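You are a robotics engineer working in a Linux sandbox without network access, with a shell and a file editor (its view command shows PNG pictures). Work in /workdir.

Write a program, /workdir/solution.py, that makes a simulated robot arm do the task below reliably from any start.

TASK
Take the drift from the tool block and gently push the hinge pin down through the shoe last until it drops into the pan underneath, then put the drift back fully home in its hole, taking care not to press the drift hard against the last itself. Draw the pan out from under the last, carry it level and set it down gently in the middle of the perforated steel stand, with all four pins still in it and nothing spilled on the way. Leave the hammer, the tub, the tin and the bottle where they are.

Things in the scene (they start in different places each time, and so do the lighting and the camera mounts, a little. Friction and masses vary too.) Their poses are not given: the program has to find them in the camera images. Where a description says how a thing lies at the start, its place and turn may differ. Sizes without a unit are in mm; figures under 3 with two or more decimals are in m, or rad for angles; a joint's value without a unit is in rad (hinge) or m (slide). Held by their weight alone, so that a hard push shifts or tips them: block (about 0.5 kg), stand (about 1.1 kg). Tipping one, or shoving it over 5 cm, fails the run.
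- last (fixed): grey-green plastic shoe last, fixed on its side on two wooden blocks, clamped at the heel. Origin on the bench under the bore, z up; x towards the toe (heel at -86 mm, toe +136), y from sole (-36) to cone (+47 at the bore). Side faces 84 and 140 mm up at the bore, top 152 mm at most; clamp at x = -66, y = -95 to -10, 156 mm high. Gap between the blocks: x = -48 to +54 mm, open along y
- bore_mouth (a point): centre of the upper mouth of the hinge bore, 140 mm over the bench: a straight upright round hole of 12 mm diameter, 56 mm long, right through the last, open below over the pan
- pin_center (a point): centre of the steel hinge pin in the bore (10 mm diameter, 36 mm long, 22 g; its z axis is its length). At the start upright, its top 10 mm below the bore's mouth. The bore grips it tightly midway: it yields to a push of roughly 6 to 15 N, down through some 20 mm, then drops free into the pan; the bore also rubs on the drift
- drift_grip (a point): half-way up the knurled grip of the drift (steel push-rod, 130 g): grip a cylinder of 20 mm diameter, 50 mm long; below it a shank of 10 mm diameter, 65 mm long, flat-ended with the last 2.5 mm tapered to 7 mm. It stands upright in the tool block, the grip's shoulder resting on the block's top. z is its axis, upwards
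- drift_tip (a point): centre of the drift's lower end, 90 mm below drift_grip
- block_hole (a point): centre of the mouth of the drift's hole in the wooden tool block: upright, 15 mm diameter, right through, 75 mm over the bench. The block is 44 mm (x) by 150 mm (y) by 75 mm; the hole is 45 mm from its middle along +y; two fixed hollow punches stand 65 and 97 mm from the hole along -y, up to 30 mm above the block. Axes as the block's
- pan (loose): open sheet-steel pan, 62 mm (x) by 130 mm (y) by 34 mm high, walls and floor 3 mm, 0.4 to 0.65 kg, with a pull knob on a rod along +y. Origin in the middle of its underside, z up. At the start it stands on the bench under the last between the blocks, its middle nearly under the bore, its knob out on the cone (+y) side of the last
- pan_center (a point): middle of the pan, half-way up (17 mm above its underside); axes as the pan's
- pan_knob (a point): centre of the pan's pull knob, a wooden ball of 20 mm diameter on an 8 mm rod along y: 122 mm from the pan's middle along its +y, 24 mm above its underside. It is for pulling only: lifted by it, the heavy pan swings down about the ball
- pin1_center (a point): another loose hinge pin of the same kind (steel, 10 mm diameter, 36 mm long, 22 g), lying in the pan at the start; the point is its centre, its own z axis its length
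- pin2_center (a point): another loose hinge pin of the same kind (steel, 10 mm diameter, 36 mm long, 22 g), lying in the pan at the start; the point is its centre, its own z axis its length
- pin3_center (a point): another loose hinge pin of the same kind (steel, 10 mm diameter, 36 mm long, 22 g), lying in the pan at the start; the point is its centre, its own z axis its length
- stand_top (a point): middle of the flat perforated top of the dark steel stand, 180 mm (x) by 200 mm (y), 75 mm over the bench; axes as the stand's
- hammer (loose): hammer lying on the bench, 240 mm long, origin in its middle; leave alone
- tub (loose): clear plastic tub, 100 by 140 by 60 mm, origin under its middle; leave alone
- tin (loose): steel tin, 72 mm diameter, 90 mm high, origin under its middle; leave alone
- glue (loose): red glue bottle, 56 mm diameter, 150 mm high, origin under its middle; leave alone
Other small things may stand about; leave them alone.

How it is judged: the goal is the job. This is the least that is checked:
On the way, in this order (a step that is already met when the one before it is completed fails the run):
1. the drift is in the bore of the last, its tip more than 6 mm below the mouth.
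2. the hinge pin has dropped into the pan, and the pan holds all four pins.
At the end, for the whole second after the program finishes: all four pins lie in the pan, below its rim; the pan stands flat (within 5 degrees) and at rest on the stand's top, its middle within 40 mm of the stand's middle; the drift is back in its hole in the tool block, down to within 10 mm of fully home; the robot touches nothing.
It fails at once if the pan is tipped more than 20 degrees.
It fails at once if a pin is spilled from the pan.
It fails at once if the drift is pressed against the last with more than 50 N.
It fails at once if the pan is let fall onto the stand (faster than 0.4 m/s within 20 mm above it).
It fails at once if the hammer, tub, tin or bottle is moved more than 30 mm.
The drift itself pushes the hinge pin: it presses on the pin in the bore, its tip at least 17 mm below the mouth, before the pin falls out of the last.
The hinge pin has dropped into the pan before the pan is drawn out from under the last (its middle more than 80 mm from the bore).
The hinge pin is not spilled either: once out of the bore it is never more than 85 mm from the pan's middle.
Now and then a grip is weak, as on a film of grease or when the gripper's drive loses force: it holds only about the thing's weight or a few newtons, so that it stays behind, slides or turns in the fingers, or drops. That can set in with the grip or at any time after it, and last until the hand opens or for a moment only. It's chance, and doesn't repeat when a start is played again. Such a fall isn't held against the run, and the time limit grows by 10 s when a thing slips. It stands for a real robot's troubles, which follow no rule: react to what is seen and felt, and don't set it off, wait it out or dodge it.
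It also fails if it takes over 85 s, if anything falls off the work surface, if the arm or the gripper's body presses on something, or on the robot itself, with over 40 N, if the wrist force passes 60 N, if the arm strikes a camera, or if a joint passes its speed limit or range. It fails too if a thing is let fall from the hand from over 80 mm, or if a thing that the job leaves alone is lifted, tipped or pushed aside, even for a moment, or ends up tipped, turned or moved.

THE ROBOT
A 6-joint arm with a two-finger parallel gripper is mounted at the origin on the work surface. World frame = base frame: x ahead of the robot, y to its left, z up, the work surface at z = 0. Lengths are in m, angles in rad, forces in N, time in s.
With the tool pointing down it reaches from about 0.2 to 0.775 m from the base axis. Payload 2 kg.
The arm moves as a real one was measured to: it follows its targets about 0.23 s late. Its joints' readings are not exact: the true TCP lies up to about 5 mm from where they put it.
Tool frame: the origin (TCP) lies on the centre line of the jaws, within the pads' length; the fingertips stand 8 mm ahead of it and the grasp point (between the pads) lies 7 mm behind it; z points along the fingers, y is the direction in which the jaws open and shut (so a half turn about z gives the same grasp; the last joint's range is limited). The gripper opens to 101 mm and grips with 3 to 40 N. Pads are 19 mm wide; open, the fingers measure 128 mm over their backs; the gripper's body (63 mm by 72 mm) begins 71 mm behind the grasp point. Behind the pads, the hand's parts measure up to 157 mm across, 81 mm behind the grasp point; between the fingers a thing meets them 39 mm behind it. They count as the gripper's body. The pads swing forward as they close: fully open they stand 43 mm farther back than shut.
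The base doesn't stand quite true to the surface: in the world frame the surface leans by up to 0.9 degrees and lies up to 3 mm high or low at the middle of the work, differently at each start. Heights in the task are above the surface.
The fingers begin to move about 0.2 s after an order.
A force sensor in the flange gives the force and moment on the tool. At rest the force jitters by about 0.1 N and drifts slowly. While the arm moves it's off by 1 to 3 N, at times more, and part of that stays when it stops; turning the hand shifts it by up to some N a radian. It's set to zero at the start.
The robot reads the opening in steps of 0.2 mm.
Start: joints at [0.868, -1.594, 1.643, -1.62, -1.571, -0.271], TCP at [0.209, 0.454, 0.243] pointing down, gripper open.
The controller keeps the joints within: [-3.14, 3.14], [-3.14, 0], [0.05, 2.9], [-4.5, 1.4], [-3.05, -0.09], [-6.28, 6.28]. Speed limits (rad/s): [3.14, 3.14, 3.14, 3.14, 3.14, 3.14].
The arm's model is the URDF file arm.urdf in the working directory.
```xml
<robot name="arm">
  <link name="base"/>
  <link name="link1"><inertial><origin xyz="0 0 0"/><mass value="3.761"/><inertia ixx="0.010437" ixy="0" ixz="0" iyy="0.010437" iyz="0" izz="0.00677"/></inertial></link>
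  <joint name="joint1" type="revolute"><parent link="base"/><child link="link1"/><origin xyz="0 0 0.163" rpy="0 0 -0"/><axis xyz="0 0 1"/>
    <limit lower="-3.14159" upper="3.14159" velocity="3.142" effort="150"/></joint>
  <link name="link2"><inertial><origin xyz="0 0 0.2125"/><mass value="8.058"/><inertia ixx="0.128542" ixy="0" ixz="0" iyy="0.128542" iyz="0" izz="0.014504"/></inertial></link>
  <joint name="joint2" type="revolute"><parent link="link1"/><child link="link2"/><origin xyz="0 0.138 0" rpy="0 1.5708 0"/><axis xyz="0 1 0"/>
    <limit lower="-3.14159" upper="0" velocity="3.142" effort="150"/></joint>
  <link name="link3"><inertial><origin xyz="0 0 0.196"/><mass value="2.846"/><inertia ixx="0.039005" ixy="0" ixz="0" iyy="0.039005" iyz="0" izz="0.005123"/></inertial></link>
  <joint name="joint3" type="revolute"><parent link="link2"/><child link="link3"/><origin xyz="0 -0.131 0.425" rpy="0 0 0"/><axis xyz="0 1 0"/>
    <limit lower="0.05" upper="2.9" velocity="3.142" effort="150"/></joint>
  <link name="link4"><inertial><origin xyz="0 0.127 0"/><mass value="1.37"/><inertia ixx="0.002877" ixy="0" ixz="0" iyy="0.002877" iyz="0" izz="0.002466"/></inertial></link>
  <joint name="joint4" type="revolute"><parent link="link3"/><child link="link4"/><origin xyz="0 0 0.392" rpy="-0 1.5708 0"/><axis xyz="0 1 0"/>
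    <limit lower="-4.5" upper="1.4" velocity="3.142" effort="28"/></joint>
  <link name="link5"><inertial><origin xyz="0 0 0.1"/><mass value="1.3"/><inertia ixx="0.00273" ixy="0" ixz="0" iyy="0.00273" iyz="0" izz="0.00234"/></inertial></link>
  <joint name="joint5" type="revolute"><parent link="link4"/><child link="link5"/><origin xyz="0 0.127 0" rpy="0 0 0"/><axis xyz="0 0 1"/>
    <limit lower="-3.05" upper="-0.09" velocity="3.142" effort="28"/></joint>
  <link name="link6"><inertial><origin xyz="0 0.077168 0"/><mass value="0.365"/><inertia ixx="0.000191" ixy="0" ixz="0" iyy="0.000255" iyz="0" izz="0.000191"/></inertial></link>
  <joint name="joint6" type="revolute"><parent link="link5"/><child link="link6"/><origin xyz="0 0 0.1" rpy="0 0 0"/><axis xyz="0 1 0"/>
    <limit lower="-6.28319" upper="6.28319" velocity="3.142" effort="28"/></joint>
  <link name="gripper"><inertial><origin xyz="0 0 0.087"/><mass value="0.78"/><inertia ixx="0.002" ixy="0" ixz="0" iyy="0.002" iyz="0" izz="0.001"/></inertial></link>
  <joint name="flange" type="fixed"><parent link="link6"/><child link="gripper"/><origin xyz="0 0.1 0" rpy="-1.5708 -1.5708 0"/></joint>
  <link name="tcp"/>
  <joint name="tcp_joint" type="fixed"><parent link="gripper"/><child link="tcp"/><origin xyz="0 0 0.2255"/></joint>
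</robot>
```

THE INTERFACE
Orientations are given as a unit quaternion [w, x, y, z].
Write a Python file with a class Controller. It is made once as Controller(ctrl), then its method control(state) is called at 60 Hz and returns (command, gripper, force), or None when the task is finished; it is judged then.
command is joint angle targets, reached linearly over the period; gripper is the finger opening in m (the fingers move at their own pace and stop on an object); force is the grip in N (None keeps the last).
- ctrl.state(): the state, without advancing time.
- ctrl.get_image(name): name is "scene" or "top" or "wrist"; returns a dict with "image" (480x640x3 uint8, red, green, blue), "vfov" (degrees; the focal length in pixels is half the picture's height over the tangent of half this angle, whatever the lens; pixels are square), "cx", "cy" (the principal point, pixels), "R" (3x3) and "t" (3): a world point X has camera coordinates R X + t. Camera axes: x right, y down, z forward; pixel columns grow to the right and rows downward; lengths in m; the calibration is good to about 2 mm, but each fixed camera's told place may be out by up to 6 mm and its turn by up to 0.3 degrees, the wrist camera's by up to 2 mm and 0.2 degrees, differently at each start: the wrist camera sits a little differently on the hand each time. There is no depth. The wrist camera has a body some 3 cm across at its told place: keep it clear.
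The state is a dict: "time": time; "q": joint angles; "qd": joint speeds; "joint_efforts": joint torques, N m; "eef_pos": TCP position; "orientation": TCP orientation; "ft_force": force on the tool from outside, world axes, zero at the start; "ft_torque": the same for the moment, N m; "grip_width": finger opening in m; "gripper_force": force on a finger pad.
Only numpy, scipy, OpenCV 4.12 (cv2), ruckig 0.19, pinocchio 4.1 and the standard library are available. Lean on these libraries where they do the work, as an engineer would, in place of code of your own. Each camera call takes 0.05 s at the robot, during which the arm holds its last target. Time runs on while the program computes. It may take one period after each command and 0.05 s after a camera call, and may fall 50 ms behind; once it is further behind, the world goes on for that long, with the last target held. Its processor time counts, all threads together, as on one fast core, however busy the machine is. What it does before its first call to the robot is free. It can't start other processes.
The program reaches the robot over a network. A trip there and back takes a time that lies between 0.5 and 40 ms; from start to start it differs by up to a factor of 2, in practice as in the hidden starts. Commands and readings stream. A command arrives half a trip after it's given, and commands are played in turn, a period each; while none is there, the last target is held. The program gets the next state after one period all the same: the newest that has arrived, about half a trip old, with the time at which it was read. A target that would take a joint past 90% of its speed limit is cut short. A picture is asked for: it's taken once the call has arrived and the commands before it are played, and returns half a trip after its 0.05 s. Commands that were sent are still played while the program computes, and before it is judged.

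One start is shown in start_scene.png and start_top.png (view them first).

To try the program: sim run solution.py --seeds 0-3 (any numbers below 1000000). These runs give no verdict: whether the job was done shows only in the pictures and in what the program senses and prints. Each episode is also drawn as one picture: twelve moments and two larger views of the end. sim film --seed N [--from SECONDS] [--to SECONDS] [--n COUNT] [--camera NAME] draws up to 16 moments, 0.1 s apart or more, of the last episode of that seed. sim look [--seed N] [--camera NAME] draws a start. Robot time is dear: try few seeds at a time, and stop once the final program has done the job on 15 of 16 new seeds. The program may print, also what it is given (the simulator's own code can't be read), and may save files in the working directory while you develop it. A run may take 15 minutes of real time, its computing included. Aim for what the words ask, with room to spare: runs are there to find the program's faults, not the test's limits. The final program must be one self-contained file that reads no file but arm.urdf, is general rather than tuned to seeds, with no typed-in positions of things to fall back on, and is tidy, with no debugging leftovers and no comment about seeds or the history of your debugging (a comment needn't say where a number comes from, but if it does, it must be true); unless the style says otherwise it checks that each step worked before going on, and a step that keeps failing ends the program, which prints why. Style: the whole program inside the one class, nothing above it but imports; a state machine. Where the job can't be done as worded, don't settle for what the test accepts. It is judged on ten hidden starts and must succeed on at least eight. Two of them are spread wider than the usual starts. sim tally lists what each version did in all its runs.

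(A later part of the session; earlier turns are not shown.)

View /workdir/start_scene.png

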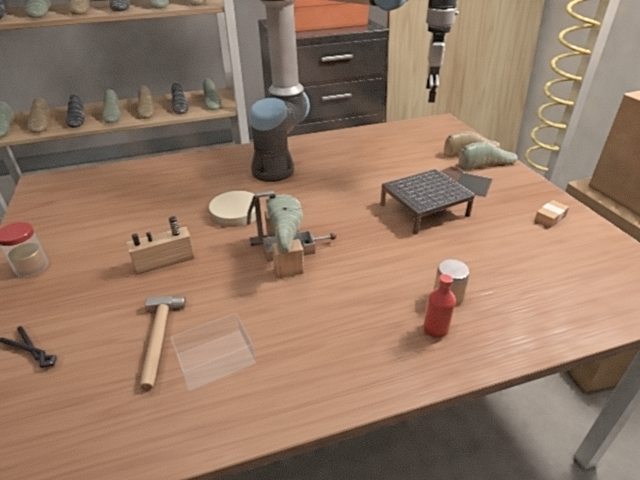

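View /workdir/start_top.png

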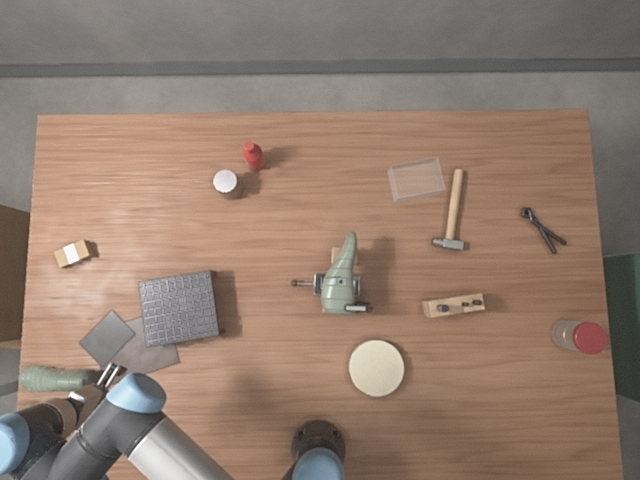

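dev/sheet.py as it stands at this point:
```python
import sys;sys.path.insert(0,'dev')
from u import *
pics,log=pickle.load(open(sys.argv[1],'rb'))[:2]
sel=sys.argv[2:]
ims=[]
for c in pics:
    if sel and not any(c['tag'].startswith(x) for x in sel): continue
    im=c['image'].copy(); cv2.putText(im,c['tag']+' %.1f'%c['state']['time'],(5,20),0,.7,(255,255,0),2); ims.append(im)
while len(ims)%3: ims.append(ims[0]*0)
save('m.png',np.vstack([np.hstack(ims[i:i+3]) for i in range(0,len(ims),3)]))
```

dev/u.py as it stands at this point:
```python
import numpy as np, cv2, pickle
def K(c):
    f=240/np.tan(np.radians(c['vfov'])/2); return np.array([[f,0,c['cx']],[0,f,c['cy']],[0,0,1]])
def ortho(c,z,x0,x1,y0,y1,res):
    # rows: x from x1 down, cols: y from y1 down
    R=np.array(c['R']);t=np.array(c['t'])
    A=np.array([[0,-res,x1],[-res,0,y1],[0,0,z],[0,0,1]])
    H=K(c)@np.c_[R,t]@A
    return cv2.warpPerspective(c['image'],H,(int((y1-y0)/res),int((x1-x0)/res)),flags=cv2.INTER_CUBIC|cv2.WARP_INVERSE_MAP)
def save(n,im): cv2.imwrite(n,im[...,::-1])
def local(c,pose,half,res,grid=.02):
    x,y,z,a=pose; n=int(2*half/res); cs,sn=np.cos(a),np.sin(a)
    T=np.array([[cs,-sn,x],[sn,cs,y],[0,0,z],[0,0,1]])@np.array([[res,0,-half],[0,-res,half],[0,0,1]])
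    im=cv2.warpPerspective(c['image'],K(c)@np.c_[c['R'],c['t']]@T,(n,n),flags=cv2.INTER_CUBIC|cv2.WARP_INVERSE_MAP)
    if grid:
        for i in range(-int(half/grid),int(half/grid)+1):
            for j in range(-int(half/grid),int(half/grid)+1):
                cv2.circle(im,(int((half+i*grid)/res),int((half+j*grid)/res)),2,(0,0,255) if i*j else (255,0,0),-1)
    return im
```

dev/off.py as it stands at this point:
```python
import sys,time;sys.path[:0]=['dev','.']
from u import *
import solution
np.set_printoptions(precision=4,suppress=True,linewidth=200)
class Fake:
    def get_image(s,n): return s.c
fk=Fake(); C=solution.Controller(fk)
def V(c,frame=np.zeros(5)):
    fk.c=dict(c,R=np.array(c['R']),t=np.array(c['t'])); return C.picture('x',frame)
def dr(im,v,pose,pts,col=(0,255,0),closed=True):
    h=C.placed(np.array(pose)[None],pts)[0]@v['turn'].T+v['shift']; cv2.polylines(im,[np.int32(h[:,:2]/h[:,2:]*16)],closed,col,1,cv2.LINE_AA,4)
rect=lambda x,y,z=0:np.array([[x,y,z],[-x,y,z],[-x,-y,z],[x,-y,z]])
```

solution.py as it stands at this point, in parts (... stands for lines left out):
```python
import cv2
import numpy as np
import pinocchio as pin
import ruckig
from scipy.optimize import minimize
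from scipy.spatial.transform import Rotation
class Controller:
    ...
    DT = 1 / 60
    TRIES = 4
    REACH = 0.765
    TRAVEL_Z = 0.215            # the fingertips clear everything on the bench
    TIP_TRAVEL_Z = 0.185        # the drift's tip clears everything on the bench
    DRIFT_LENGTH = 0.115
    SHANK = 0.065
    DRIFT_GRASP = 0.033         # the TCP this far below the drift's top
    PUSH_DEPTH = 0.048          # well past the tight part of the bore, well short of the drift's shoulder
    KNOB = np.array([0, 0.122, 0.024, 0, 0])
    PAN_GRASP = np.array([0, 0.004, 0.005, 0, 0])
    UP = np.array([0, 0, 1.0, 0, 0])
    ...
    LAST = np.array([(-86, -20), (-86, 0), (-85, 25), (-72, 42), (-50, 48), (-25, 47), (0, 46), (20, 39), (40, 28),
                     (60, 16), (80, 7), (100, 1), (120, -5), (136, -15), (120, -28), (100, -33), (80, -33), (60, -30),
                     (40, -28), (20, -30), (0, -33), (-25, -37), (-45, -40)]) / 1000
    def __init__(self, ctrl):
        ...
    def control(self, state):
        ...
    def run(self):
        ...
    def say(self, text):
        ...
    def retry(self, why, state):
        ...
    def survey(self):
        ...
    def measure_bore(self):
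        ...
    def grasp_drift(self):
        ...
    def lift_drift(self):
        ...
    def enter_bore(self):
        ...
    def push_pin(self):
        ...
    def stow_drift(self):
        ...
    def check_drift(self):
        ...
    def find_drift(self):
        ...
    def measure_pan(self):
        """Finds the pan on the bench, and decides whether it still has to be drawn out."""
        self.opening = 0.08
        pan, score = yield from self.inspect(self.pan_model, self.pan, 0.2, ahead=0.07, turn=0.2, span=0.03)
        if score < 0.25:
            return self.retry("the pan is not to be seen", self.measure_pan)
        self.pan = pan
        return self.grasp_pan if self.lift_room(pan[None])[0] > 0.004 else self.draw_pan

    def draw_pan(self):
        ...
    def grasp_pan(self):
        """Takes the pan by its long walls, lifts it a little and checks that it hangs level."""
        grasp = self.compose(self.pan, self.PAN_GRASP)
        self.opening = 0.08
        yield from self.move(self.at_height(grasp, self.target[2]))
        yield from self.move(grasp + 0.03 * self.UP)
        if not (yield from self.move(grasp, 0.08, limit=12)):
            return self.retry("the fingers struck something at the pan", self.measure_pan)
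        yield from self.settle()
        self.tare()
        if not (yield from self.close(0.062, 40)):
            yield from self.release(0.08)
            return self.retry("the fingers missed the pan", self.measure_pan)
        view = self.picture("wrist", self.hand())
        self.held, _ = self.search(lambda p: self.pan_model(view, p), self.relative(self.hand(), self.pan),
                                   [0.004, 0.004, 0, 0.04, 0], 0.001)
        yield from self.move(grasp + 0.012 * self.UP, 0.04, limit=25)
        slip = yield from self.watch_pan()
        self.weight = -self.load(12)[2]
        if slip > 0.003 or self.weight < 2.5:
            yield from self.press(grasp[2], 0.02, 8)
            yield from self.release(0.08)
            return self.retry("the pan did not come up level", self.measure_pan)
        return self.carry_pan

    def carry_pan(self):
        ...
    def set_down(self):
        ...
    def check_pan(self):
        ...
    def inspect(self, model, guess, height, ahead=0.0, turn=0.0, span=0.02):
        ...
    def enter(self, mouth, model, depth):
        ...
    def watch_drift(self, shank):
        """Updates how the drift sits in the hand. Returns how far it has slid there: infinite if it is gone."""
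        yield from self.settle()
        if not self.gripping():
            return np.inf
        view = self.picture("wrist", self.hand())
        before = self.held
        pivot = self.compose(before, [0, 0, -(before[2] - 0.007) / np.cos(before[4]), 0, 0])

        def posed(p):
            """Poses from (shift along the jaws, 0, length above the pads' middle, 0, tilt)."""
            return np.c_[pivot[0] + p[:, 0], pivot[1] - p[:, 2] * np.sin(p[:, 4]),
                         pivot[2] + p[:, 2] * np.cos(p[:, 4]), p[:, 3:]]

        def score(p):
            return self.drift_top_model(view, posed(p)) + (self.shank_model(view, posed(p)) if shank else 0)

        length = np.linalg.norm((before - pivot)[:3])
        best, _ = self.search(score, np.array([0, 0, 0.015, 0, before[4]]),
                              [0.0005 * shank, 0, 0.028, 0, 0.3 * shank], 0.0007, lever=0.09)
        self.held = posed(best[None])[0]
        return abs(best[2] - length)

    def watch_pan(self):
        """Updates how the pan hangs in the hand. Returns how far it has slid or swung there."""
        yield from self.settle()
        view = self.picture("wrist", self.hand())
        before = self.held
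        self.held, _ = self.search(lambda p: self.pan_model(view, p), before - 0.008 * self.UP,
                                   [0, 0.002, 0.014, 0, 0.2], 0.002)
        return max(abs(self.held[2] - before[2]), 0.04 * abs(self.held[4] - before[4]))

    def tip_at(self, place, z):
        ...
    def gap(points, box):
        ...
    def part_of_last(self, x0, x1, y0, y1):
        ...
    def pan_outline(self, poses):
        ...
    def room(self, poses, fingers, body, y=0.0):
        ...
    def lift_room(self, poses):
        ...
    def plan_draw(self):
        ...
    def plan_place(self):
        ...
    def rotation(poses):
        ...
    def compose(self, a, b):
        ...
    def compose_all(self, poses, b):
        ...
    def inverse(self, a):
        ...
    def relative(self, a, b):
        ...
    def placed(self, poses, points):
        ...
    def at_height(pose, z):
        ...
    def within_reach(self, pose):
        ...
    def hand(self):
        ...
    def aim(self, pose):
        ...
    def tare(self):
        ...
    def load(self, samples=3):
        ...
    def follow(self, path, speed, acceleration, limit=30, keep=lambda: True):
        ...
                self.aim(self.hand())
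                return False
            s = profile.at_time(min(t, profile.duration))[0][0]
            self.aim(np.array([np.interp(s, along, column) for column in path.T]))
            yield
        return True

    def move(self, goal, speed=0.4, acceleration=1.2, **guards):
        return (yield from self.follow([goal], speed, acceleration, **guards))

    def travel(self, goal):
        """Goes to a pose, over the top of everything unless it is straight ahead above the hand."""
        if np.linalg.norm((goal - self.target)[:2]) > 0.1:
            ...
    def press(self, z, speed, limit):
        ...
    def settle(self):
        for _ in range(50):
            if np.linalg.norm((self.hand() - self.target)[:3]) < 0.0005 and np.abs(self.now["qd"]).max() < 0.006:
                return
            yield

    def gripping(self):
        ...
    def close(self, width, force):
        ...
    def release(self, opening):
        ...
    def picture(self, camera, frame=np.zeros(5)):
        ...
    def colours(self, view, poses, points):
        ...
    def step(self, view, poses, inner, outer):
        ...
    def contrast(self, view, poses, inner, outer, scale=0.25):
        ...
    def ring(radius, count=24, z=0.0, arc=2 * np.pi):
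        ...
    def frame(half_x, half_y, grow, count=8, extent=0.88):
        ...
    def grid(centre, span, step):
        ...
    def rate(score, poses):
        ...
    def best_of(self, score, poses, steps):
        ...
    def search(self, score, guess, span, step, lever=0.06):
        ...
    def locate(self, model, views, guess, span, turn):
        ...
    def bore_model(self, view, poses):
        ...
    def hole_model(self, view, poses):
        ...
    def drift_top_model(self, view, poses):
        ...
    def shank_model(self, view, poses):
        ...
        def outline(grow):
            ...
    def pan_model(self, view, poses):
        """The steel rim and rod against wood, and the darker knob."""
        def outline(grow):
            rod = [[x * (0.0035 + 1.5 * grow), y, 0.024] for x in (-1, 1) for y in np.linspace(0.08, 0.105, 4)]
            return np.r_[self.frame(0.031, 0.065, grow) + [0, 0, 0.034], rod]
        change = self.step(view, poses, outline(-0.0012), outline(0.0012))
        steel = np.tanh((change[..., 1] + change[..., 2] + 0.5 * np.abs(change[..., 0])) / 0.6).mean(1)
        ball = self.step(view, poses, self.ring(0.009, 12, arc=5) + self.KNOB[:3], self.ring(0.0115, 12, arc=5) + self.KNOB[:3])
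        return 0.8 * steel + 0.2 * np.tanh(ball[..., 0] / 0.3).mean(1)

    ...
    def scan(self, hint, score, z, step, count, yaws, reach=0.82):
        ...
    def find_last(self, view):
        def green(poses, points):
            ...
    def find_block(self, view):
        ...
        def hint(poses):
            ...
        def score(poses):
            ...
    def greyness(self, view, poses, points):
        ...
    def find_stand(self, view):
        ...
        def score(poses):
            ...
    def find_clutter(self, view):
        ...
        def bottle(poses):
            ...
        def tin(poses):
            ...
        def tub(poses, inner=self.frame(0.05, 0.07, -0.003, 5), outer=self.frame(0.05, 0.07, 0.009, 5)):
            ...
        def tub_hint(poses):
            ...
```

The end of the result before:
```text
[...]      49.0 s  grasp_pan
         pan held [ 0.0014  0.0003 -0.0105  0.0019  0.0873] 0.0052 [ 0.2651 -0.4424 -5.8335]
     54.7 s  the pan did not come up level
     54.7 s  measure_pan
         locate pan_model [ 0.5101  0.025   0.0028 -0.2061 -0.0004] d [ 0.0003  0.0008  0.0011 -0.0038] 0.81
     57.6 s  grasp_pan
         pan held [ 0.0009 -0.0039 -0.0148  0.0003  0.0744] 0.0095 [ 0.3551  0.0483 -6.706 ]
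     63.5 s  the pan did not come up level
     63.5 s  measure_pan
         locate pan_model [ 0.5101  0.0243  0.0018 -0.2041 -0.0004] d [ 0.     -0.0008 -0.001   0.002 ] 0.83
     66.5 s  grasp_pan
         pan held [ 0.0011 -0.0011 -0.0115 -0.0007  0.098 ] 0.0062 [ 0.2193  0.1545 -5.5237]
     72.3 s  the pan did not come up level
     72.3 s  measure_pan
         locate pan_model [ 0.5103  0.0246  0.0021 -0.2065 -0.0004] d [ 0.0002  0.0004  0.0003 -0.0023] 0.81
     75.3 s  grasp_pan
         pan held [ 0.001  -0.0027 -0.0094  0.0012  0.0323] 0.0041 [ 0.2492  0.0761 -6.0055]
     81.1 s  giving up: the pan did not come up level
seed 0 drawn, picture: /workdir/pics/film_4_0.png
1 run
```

```bash
cd /workdir; python3 dev/sheet.py data/r000.pkl measure_pan grasp_pan; python3 -c "
import sys;sys.path.insert(0,'dev')
from u import *
pics,log=pickle.load(open('data/r000.pkl','rb'))
L=np.array(log);np.set_printoptions(precision=4,suppress=True,linewidth=200)
for a,b,k in ((16,23,12),(41,46,15),(50.5,54.5,8)): print(L[(L[:,0]>a)&(L[:,0]<b)][::k][:,[0,3,6,7,8,9,10,11,12,13,14]])
im=cv2.imread('m.png');cv2.imwrite('m.png',im[:960])"
```

View /workdir/m.png

View /workdir/pics/film_4_0.png

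```text
[[16.0083  0.2289  0.2294 -2.4066  0.9495 -1.1179  0.0434  0.0623 -0.0024  0.0189 28.112 ]
 [16.2083  0.2273  0.2289 -2.5035  0.4701 -1.3809  0.0425  0.0714  0.0017  0.0189 28.1121]
 [16.4083  0.2257  0.2275 -2.8011  0.2927 -1.0029  0.0308  0.0846  0.0139  0.0189 28.1124]
 [16.6083  0.2241  0.226  -1.9473  0.6856 -1.5683  0.035   0.0674  0.0057  0.0189 28.1121]
 [16.8083  0.2225  0.2244 -2.5173  0.8615 -1.5515  0.0343  0.0645  0.0083  0.0189 28.1125]
 [17.0083  0.2209  0.2228 -1.9395 -0.2736 -1.1427  0.0044  0.0764  0.0119  0.0189 28.1123]
 [17.2083  0.2193  0.2212 -2.0396  0.374  -1.4248  0.0326  0.0713  0.0089  0.0189 28.1122]
 [17.4083  0.2177  0.2196 -1.9481 -0.313  -1.5445 -0.0682  0.0644  0.0136  0.0189 28.1086]
 [17.6083  0.2173  0.2181 -2.8333  0.1777 -1.77   -0.098   0.1034  0.0193  0.0189 28.1088]
 [17.8667  0.2167  0.2173 -2.7564 -0.2448 -1.512  -0.0958  0.1078  0.0088  0.0189 28.1086]
 [18.0667  0.2143  0.2167 -2.4791  0.5843 -0.8644 -0.0838  0.0831 -0.0032  0.0189 28.1087]
 [18.2667  0.2119  0.2147 -2.5518 -0.0129 -1.6192 -0.1035  0.0887  0.0081  0.0189 28.1085]
 [18.4667  0.2095  0.2124 -2.3663 -0.2431  1.5621 -0.0434  0.1909  0.007   0.0189 28.3485]
 [18.6667  0.2071  0.2102 -2.8525  0.1904  1.7941 -0.015   0.1931  0.0034  0.0189 28.3638]
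 [18.8667  0.2047  0.2079 -2.5132  0.0535  2.0598 -0.1366  0.2235  0.0122  0.0189 28.3621]
 [19.0667  0.2023  0.2055 -2.65   -0.6309  1.7676 -0.1992  0.201   0.0252  0.0189 28.3748]
 [19.2667  0.1999  0.2031 -2.7669 -0.0226  1.641  -0.2023  0.1935  0.0051  0.0189 28.3779]
 [19.4667  0.1975  0.2007 -2.8445 -0.3482  1.7371 -0.2191  0.1597 -0.0053  0.0189 28.3801]
 [19.6667  0.1951  0.1983 -2.5234  0.493   2.0628 -0.1919  0.1493 -0.0043  0.0189 28.3862]
 [19.8667  0.1927  0.1959 -2.6294 -0.8557  1.942  -0.2175  0.1512  0.0101  0.0189 28.3862]
 [20.0667  0.1903  0.1935 -1.9833 -0.0065  1.4539 -0.1937  0.1337  0.0103  0.0189 28.3913]
 [20.2667  0.1879  0.1911 -2.8244 -0.029   2.8838 -0.0339  0.3345  0.0131  0.0189 28.575 ]
 [20.4667  0.1855  0.1888 -2.3531 -0.8781  3.1379 -0.2121  0.1951  0.0016  0.0189 28.6665]
 [20.6667  0.1831  0.1863 -2.1015 -0.1268  2.7562 -0.1844  0.2254  0.0061  0.0189 28.5876]
 [20.8667  0.1807  0.1839 -2.8056 -0.2977  2.7066 -0.1729  0.2578  0.0126  0.0189 28.5377]
 [21.0667  0.1783  0.1815 -2.8264 -0.4146  3.2986 -0.1574  0.2745  0.006   0.0189 28.5331]
 [21.2667  0.1768  0.1791 -2.3282 -0.0482  2.8068 -0.1637  0.201   0.0079  0.0189 28.5529]
 [21.4667  0.1768  0.1775 -2.8599 -0.0584  2.1906 -0.1428  0.2169  0.0049  0.0189 28.5471]
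 [21.7333  0.1822  0.1771 -1.7536 -0.0095 -2.4331 -0.2472 -0.0612 -0.0059  0.0189 28.0622]
 [21.9333  0.1902  0.1808 -1.3556 -1.0376 -6.0005 -0.4735 -0.2445  0.0075  0.0186 28.6526]
 [22.1333  0.1968  0.188  -1.7493 -1.2318 -6.2443 -0.4352 -0.1747  0.0061  0.0186 28.8956]
 [22.3333  0.1968  0.1946 -1.8367  0.2277 -1.7512 -0.1895  0.0968  0.0035  0.0186 29.312 ]
 [22.5333  0.1968  0.1963 -2.0599  0.0469 -1.9664 -0.1979  0.0913 -0.0013  0.0186 29.3099]
 [22.8     0.2021  0.1967 -2.0655 -0.0309 -2.3837 -0.2204  0.0814  0.0029  0.0186 29.31  ]]
[[41.0167  0.032   0.0484 -2.1913  0.0111  0.2366  0.0167  0.0818  0.0012  0.0401  0.    ]
 [41.2667  0.0187  0.0314 -2.0764  0.2019  0.1345  0.0259  0.0928  0.0013  0.0401  0.    ]
 [41.5167  0.0187  0.0206 -2.6803  0.7794 -0.4142  0.0349  0.1077  0.0033  0.0401  0.    ]
 [41.7667  0.0187  0.0189 -2.8593  0.9084  0.1932  0.0214  0.0907  0.0119  0.0401  0.    ]
 [42.0167  0.0187  0.0187 -2.1041  0.7437 -0.4586  0.0305  0.0801  0.0037  0.038   0.    ]
 [42.2667  0.0187  0.0189 -3.0857  0.7577  4.2818  0.0767  0.3961 -0.0243  0.0179 21.7897]
 [42.5167  0.0187  0.0189 -3.4098 -0.4191  4.1967 -0.3252  0.4765 -0.017   0.0179 21.7804]
 [42.7667  0.0187  0.0189 -2.4741 -2.4777  3.5508 -0.7614  0.2909  0.0086  0.0179 21.7517]
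 [43.0167  0.0187  0.019  -3.1419 -2.3626  4.1637 -0.7525  0.2935  0.0077  0.0179 21.8039]
 [43.2667  0.0187  0.019  -2.7242 -2.6883  4.5052 -0.7504  0.278   0.013   0.0179 21.8258]
 [43.5167  0.0187  0.019  -2.8831 -2.4028  4.4753 -0.7676  0.3013  0.0112  0.0179 21.8358]
 [43.7667  0.0187  0.019  -2.8786 -2.9956  5.1717 -0.7773  0.2895  0.0164  0.0179 21.8408]
 [44.0167  0.0187  0.019  -3.3693 -2.982   4.9569 -0.7841  0.2989  0.0188  0.0179 21.8451]
 [44.2667  0.0187  0.0191 -2.7514 -2.2186  4.3285 -0.7326  0.2819  0.0105  0.0179 21.8513]
 [44.5167  0.0187  0.019  -2.3463 -2.0535  4.4795 -0.7808  0.2348  0.0273  0.0179 21.8471]
 [44.7667  0.0187  0.019  -3.1636 -2.316   4.616  -0.779   0.2609  0.0194  0.0179 21.8476]
 [45.0167  0.0187  0.019  -3.029  -2.7316  4.4206 -0.7884  0.2638  0.0171  0.0179 21.8406]
 [45.2667  0.0187  0.019  -3.2484 -2.3956  4.4776 -0.7922  0.2602  0.0175  0.0179 21.8366]
 [45.5167  0.0187  0.0187 -2.6047 -0.2856 -0.3813  0.0024  0.0847  0.0163  0.0356  0.    ]
 [45.7667  0.0473  0.0208 -2.9627  0.6    -0.9821  0.0204  0.0889  0.0067  0.0359  0.    ]]
[[50.5083  0.0359  0.0504 -3.0912  0.7706 -1.8459  0.0266  0.0845  0.012   0.0799  0.    ]
 [50.6417  0.0267  0.041  -3.1955  0.6008 -0.2872  0.0298  0.0908  0.0099  0.0799  0.    ]
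 [50.775   0.0161  0.0336 -2.3629  0.322   0.4671  0.0261  0.081   0.011   0.0799  0.    ]
 [50.9083  0.0074  0.0244 -3.4357  0.1453  0.6282  0.02    0.0897  0.0023  0.0799  0.    ]
 [51.0417  0.0068  0.0151 -2.5944  0.1087 -0.3207  0.0141  0.0985  0.0208  0.0799  0.    ]
 [51.175   0.0068  0.0097 -2.9922  0.5922 -0.5274  0.0238  0.0967  0.0092  0.0799  0.    ]
 [51.3083  0.0068  0.0078 -2.5197  0.5906  0.2892  0.0402  0.0944  0.0071  0.0799  0.    ]
 [51.4417  0.0068  0.0071 -2.268   0.548  -0.1766  0.0341  0.0756  0.0061  0.0799  0.    ]
 [51.575   0.0068  0.0069 -1.9952  1.0941  0.1689  0.0316  0.0769  0.0009  0.0799  0.    ]
 [51.7083  0.0068  0.0068 -2.0671  0.8842 -0.2128  0.0307  0.0459  0.0108  0.0795  0.    ]
 [51.8417  0.0068  0.0068 -2.665   0.695  -0.4554  0.0197  0.0705  0.01    0.0634  0.    ]
 [51.975   0.0068  0.0071 -3.4576  0.6817  5.6862  0.1453  0.6637  0.0235  0.0613 43.8384]
 [52.175   0.0089  0.0071 -3.4196  0.7959  5.4327  0.1353  0.6397  0.0255  0.0613 43.8515]
 [52.3083  0.0142  0.0074 -2.7741  0.0811 -6.3452  0.0308  0.1462  0.0104  0.0613 45.1794]
 [52.4417  0.0186  0.0103 -2.2864 -0.2961 -5.1971  0.0256  0.0903  0.0096  0.0613 45.1781]
 [52.575   0.0188  0.0146 -2.4149 -0.1279 -5.5201  0.0117  0.0754  0.0098  0.0613 45.1218]
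 [52.7083  0.0188  0.017  -1.9982  0.2976 -6.1758  0.0203  0.0779  0.0071  0.0613 45.1242]
 [52.8417  0.0188  0.0179 -1.9994  0.4781 -6.0162  0.0227  0.0545  0.0117  0.0613 45.1498]
 [52.975   0.0188  0.0182 -2.3806  0.1701 -5.9633  0.023   0.0599  0.0064  0.0613 45.1521]
 [53.1083  0.0188  0.0183 -2.3953  0.4993 -5.8253  0.0263  0.0647  0.0107  0.0613 45.1516]
 [53.2417  0.0188  0.0184 -1.947   0.4033 -5.9372  0.0271  0.0657  0.0164  0.0613 45.1517]
 [53.4417  0.0178  0.0184 -1.9195  0.6357 -6.2432  0.0278  0.0637 -0.      0.0613 45.1549]
 [53.575   0.0151  0.018  -2.2568  0.4675 -5.9068  0.0176  0.0644  0.0002  0.0613 45.1576]
 [53.7083  0.0124  0.0164 -2.7823  0.1657 -6.1367  0.0036  0.0785  0.0033  0.0613 45.1587]
 [53.8417  0.0098  0.0141 -2.6184  0.0699 -5.2341  0.0187  0.0861  0.015   0.0613 45.1569]
 [53.975   0.0071  0.0116 -2.3251 -0.3077 -5.4931  0.0162  0.0755 -0.0007  0.0613 45.155 ]
 [54.1083  0.0068  0.009  -1.9517  0.0739 -4.931   0.029   0.0785  0.0068  0.0613 45.1572]
 [54.2417  0.0068  0.0073 -2.7029  0.509  -4.5553  0.0332  0.0965  0.0038  0.0613 45.1552]
 [54.375   0.0068  0.0071 -4.9453  1.0937  4.6677  0.1598  0.8805 -0.007   0.0613 46.0405]]
```

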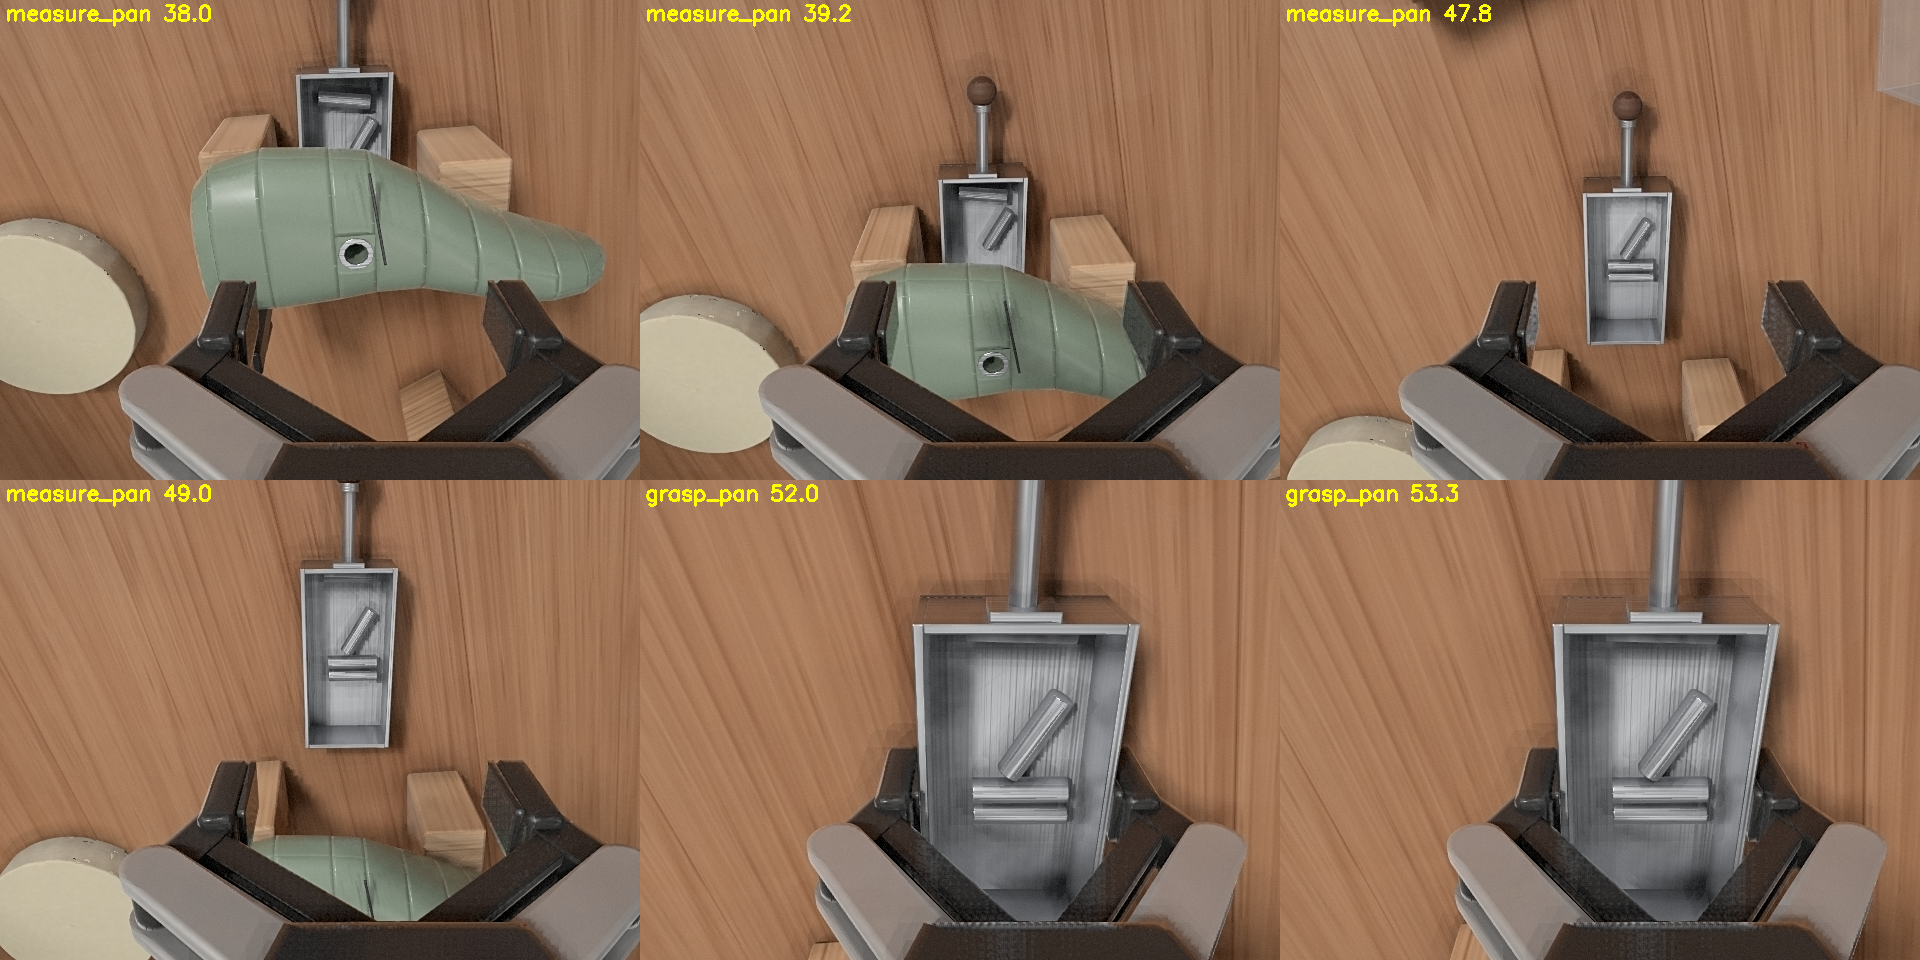

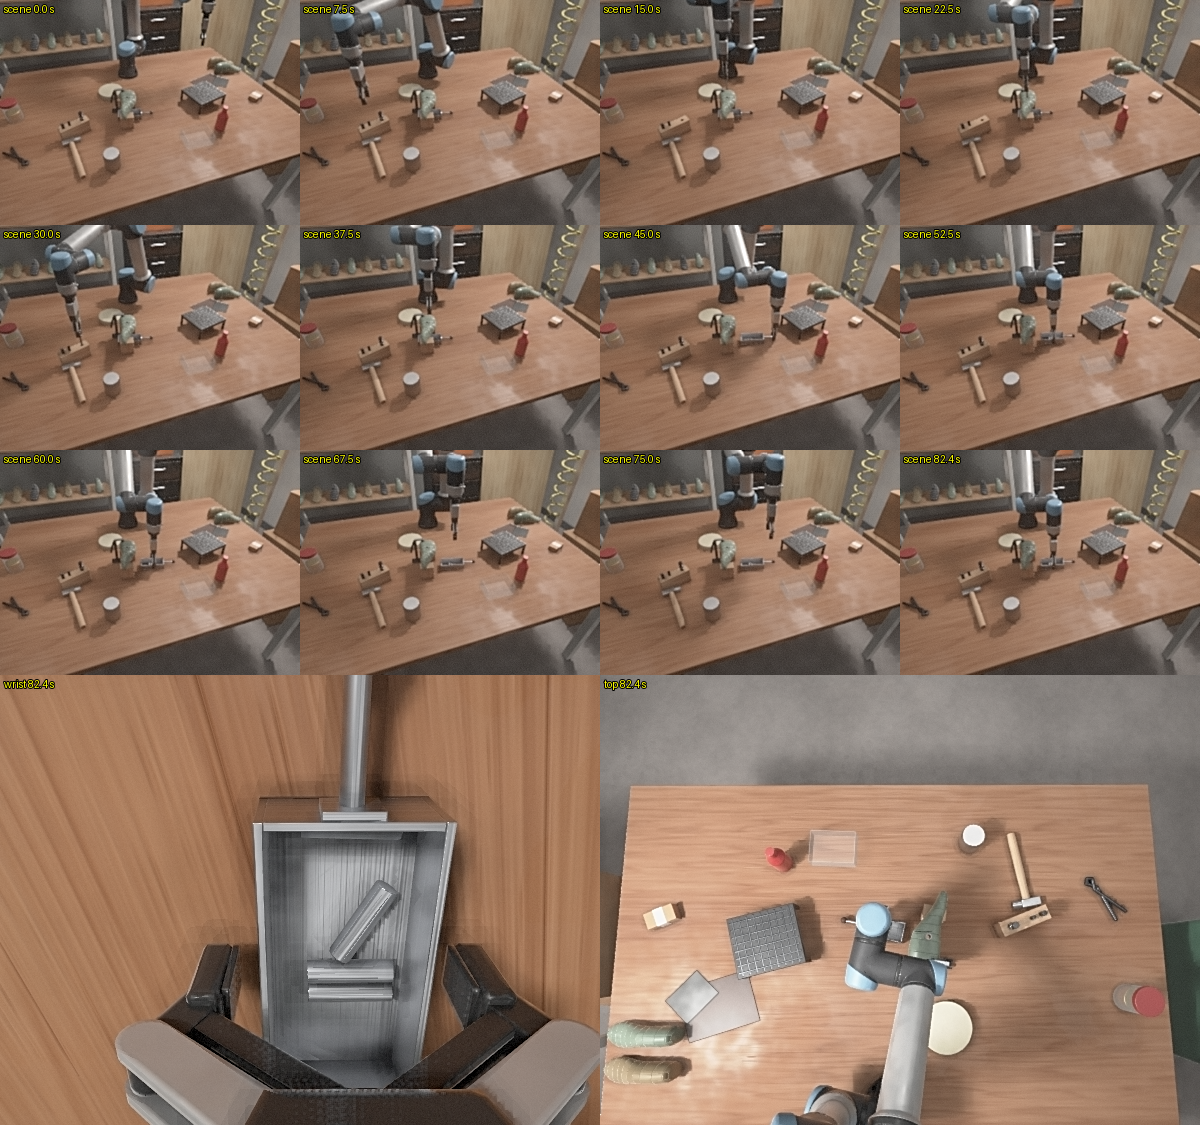

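```bash
cd /workdir; python3 - <<'E'
s=open('solution.py').read()
def rep(a,b,n=1):
    global s
    assert s.count(a)>=1,a
    s=s.replace(a,b)
rep('''        change = self.step(view, poses, outline(-0.0012), outline(0.0012))
''','''        blur = 0.0035 * np.linalg.norm(view["eye"] - poses[0, :3] - [0, 0, 0.034])
        change = self.step(view, poses, outline(-blur), outline(blur))
''')
rep('''        before = self.held
        self.held, _ = self.search(lambda p: self.pan_model(view, p), before - 0.008 * self.UP,
                                   [0, 0.002, 0.014, 0, 0.2], 0.002)
        return max(abs(self.held[2] - before[2]), 0.04 * abs(self.held[4] - before[4]))
''','''        pads = 0.022 * self.UP
        before = self.compose(self.held, pads)
        after, _ = self.search(lambda p: self.pan_model(view, self.compose_all(p, -pads)), before - 0.01 * self.UP,
                               [0, 0, 0.014, 0, 0.3], 0.001)
        self.held = self.compose(after, -pads)
        return max(abs(after[2] - before[2]), 0.04 * abs(after[4] - before[4]))
''')
rep("[0.004, 0.004, 0, 0.04, 0], 0.001)","[0.003, 0.003, 0, 0.04, 0], 0.0006)")
rep("self.pan_model, self.pan, 0.2, ahead=0.07,","self.pan_model, self.pan, 0.18, ahead=0.085,")
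rep("speed=0.4, acceleration=1.2","speed=0.5, acceleration=1.6")
rep("< 0.0005 and np.abs(self.now[\"qd\"]).max() < 0.006","< 0.0008 and np.abs(self.now[\"qd\"]).max() < 0.015")
open('solution.py','w').write(s)
E
cat > dev/t2.py <<'E'
from off import *
pics,log=pickle.load(open('data/r000.pkl','rb')); G=[c for c in pics if c['tag']=='grasp_pan']
pans=[[.5097,.0242,.0018,-.2023,0],[ 0.5101,0.025,0.0028,-0.2061,0],[ 0.5101,0.0243,0.0018,-0.2041,0],[0.5103,0.0246,0.0021,-0.2065,0]]
for i in range(4):
    c=G[2*i];C.now=c['state'];fk.c=c;v=C.picture('w',C.hand())
    C.held,sc=C.search(lambda p:C.pan_model(v,p),C.relative(C.hand(),np.array(pans[i])),[.003,.003,0,.04,0],.0006);print(C.held,sc)
    c=G[2*i+1];C.now=c['state'];fk.c=c;C.target=C.hand()
    try:
        g=C.watch_pan()
        while 1: next(g)
    except StopIteration as e: print('  ',e.value,C.held)
M=[c for c in pics if c['tag']=='measure_pan']
save('m.png',np.hstack([cv2.resize(G[0]['image'][120:380,260:520],(780,780),interpolation=2),cv2.resize(M[3]['image'][70:280,245:455],(780,780),interpolation=2)]))
E
python3 dev/t2.py
```

View /workdir/m.png

```text
[ 0.0007 -0.0034 -0.0053 -0.0034  0.0004] 0.48879143595695496
   0.0005346679687499994 [ 0.0007 -0.0033 -0.0058 -0.0034  0.0092]
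[ 0.0005 -0.0047 -0.0053 -0.0026  0.0004] 0.5069941282272339
   0.00018706054687499946 [ 0.0005 -0.0047 -0.0051 -0.0026 -0.0011]
[ 0.0006 -0.0042 -0.0053 -0.0051  0.0004] 0.5027174949645996
   0.0007778727213541667 [ 0.0005 -0.0046 -0.0051 -0.0051 -0.019 ]
[ 0.0008 -0.0047 -0.0053  0.0002  0.0004] 0.511599063873291
   0.0003492431640625 [ 0.0008 -0.0049 -0.0053  0.0002 -0.0083]
```

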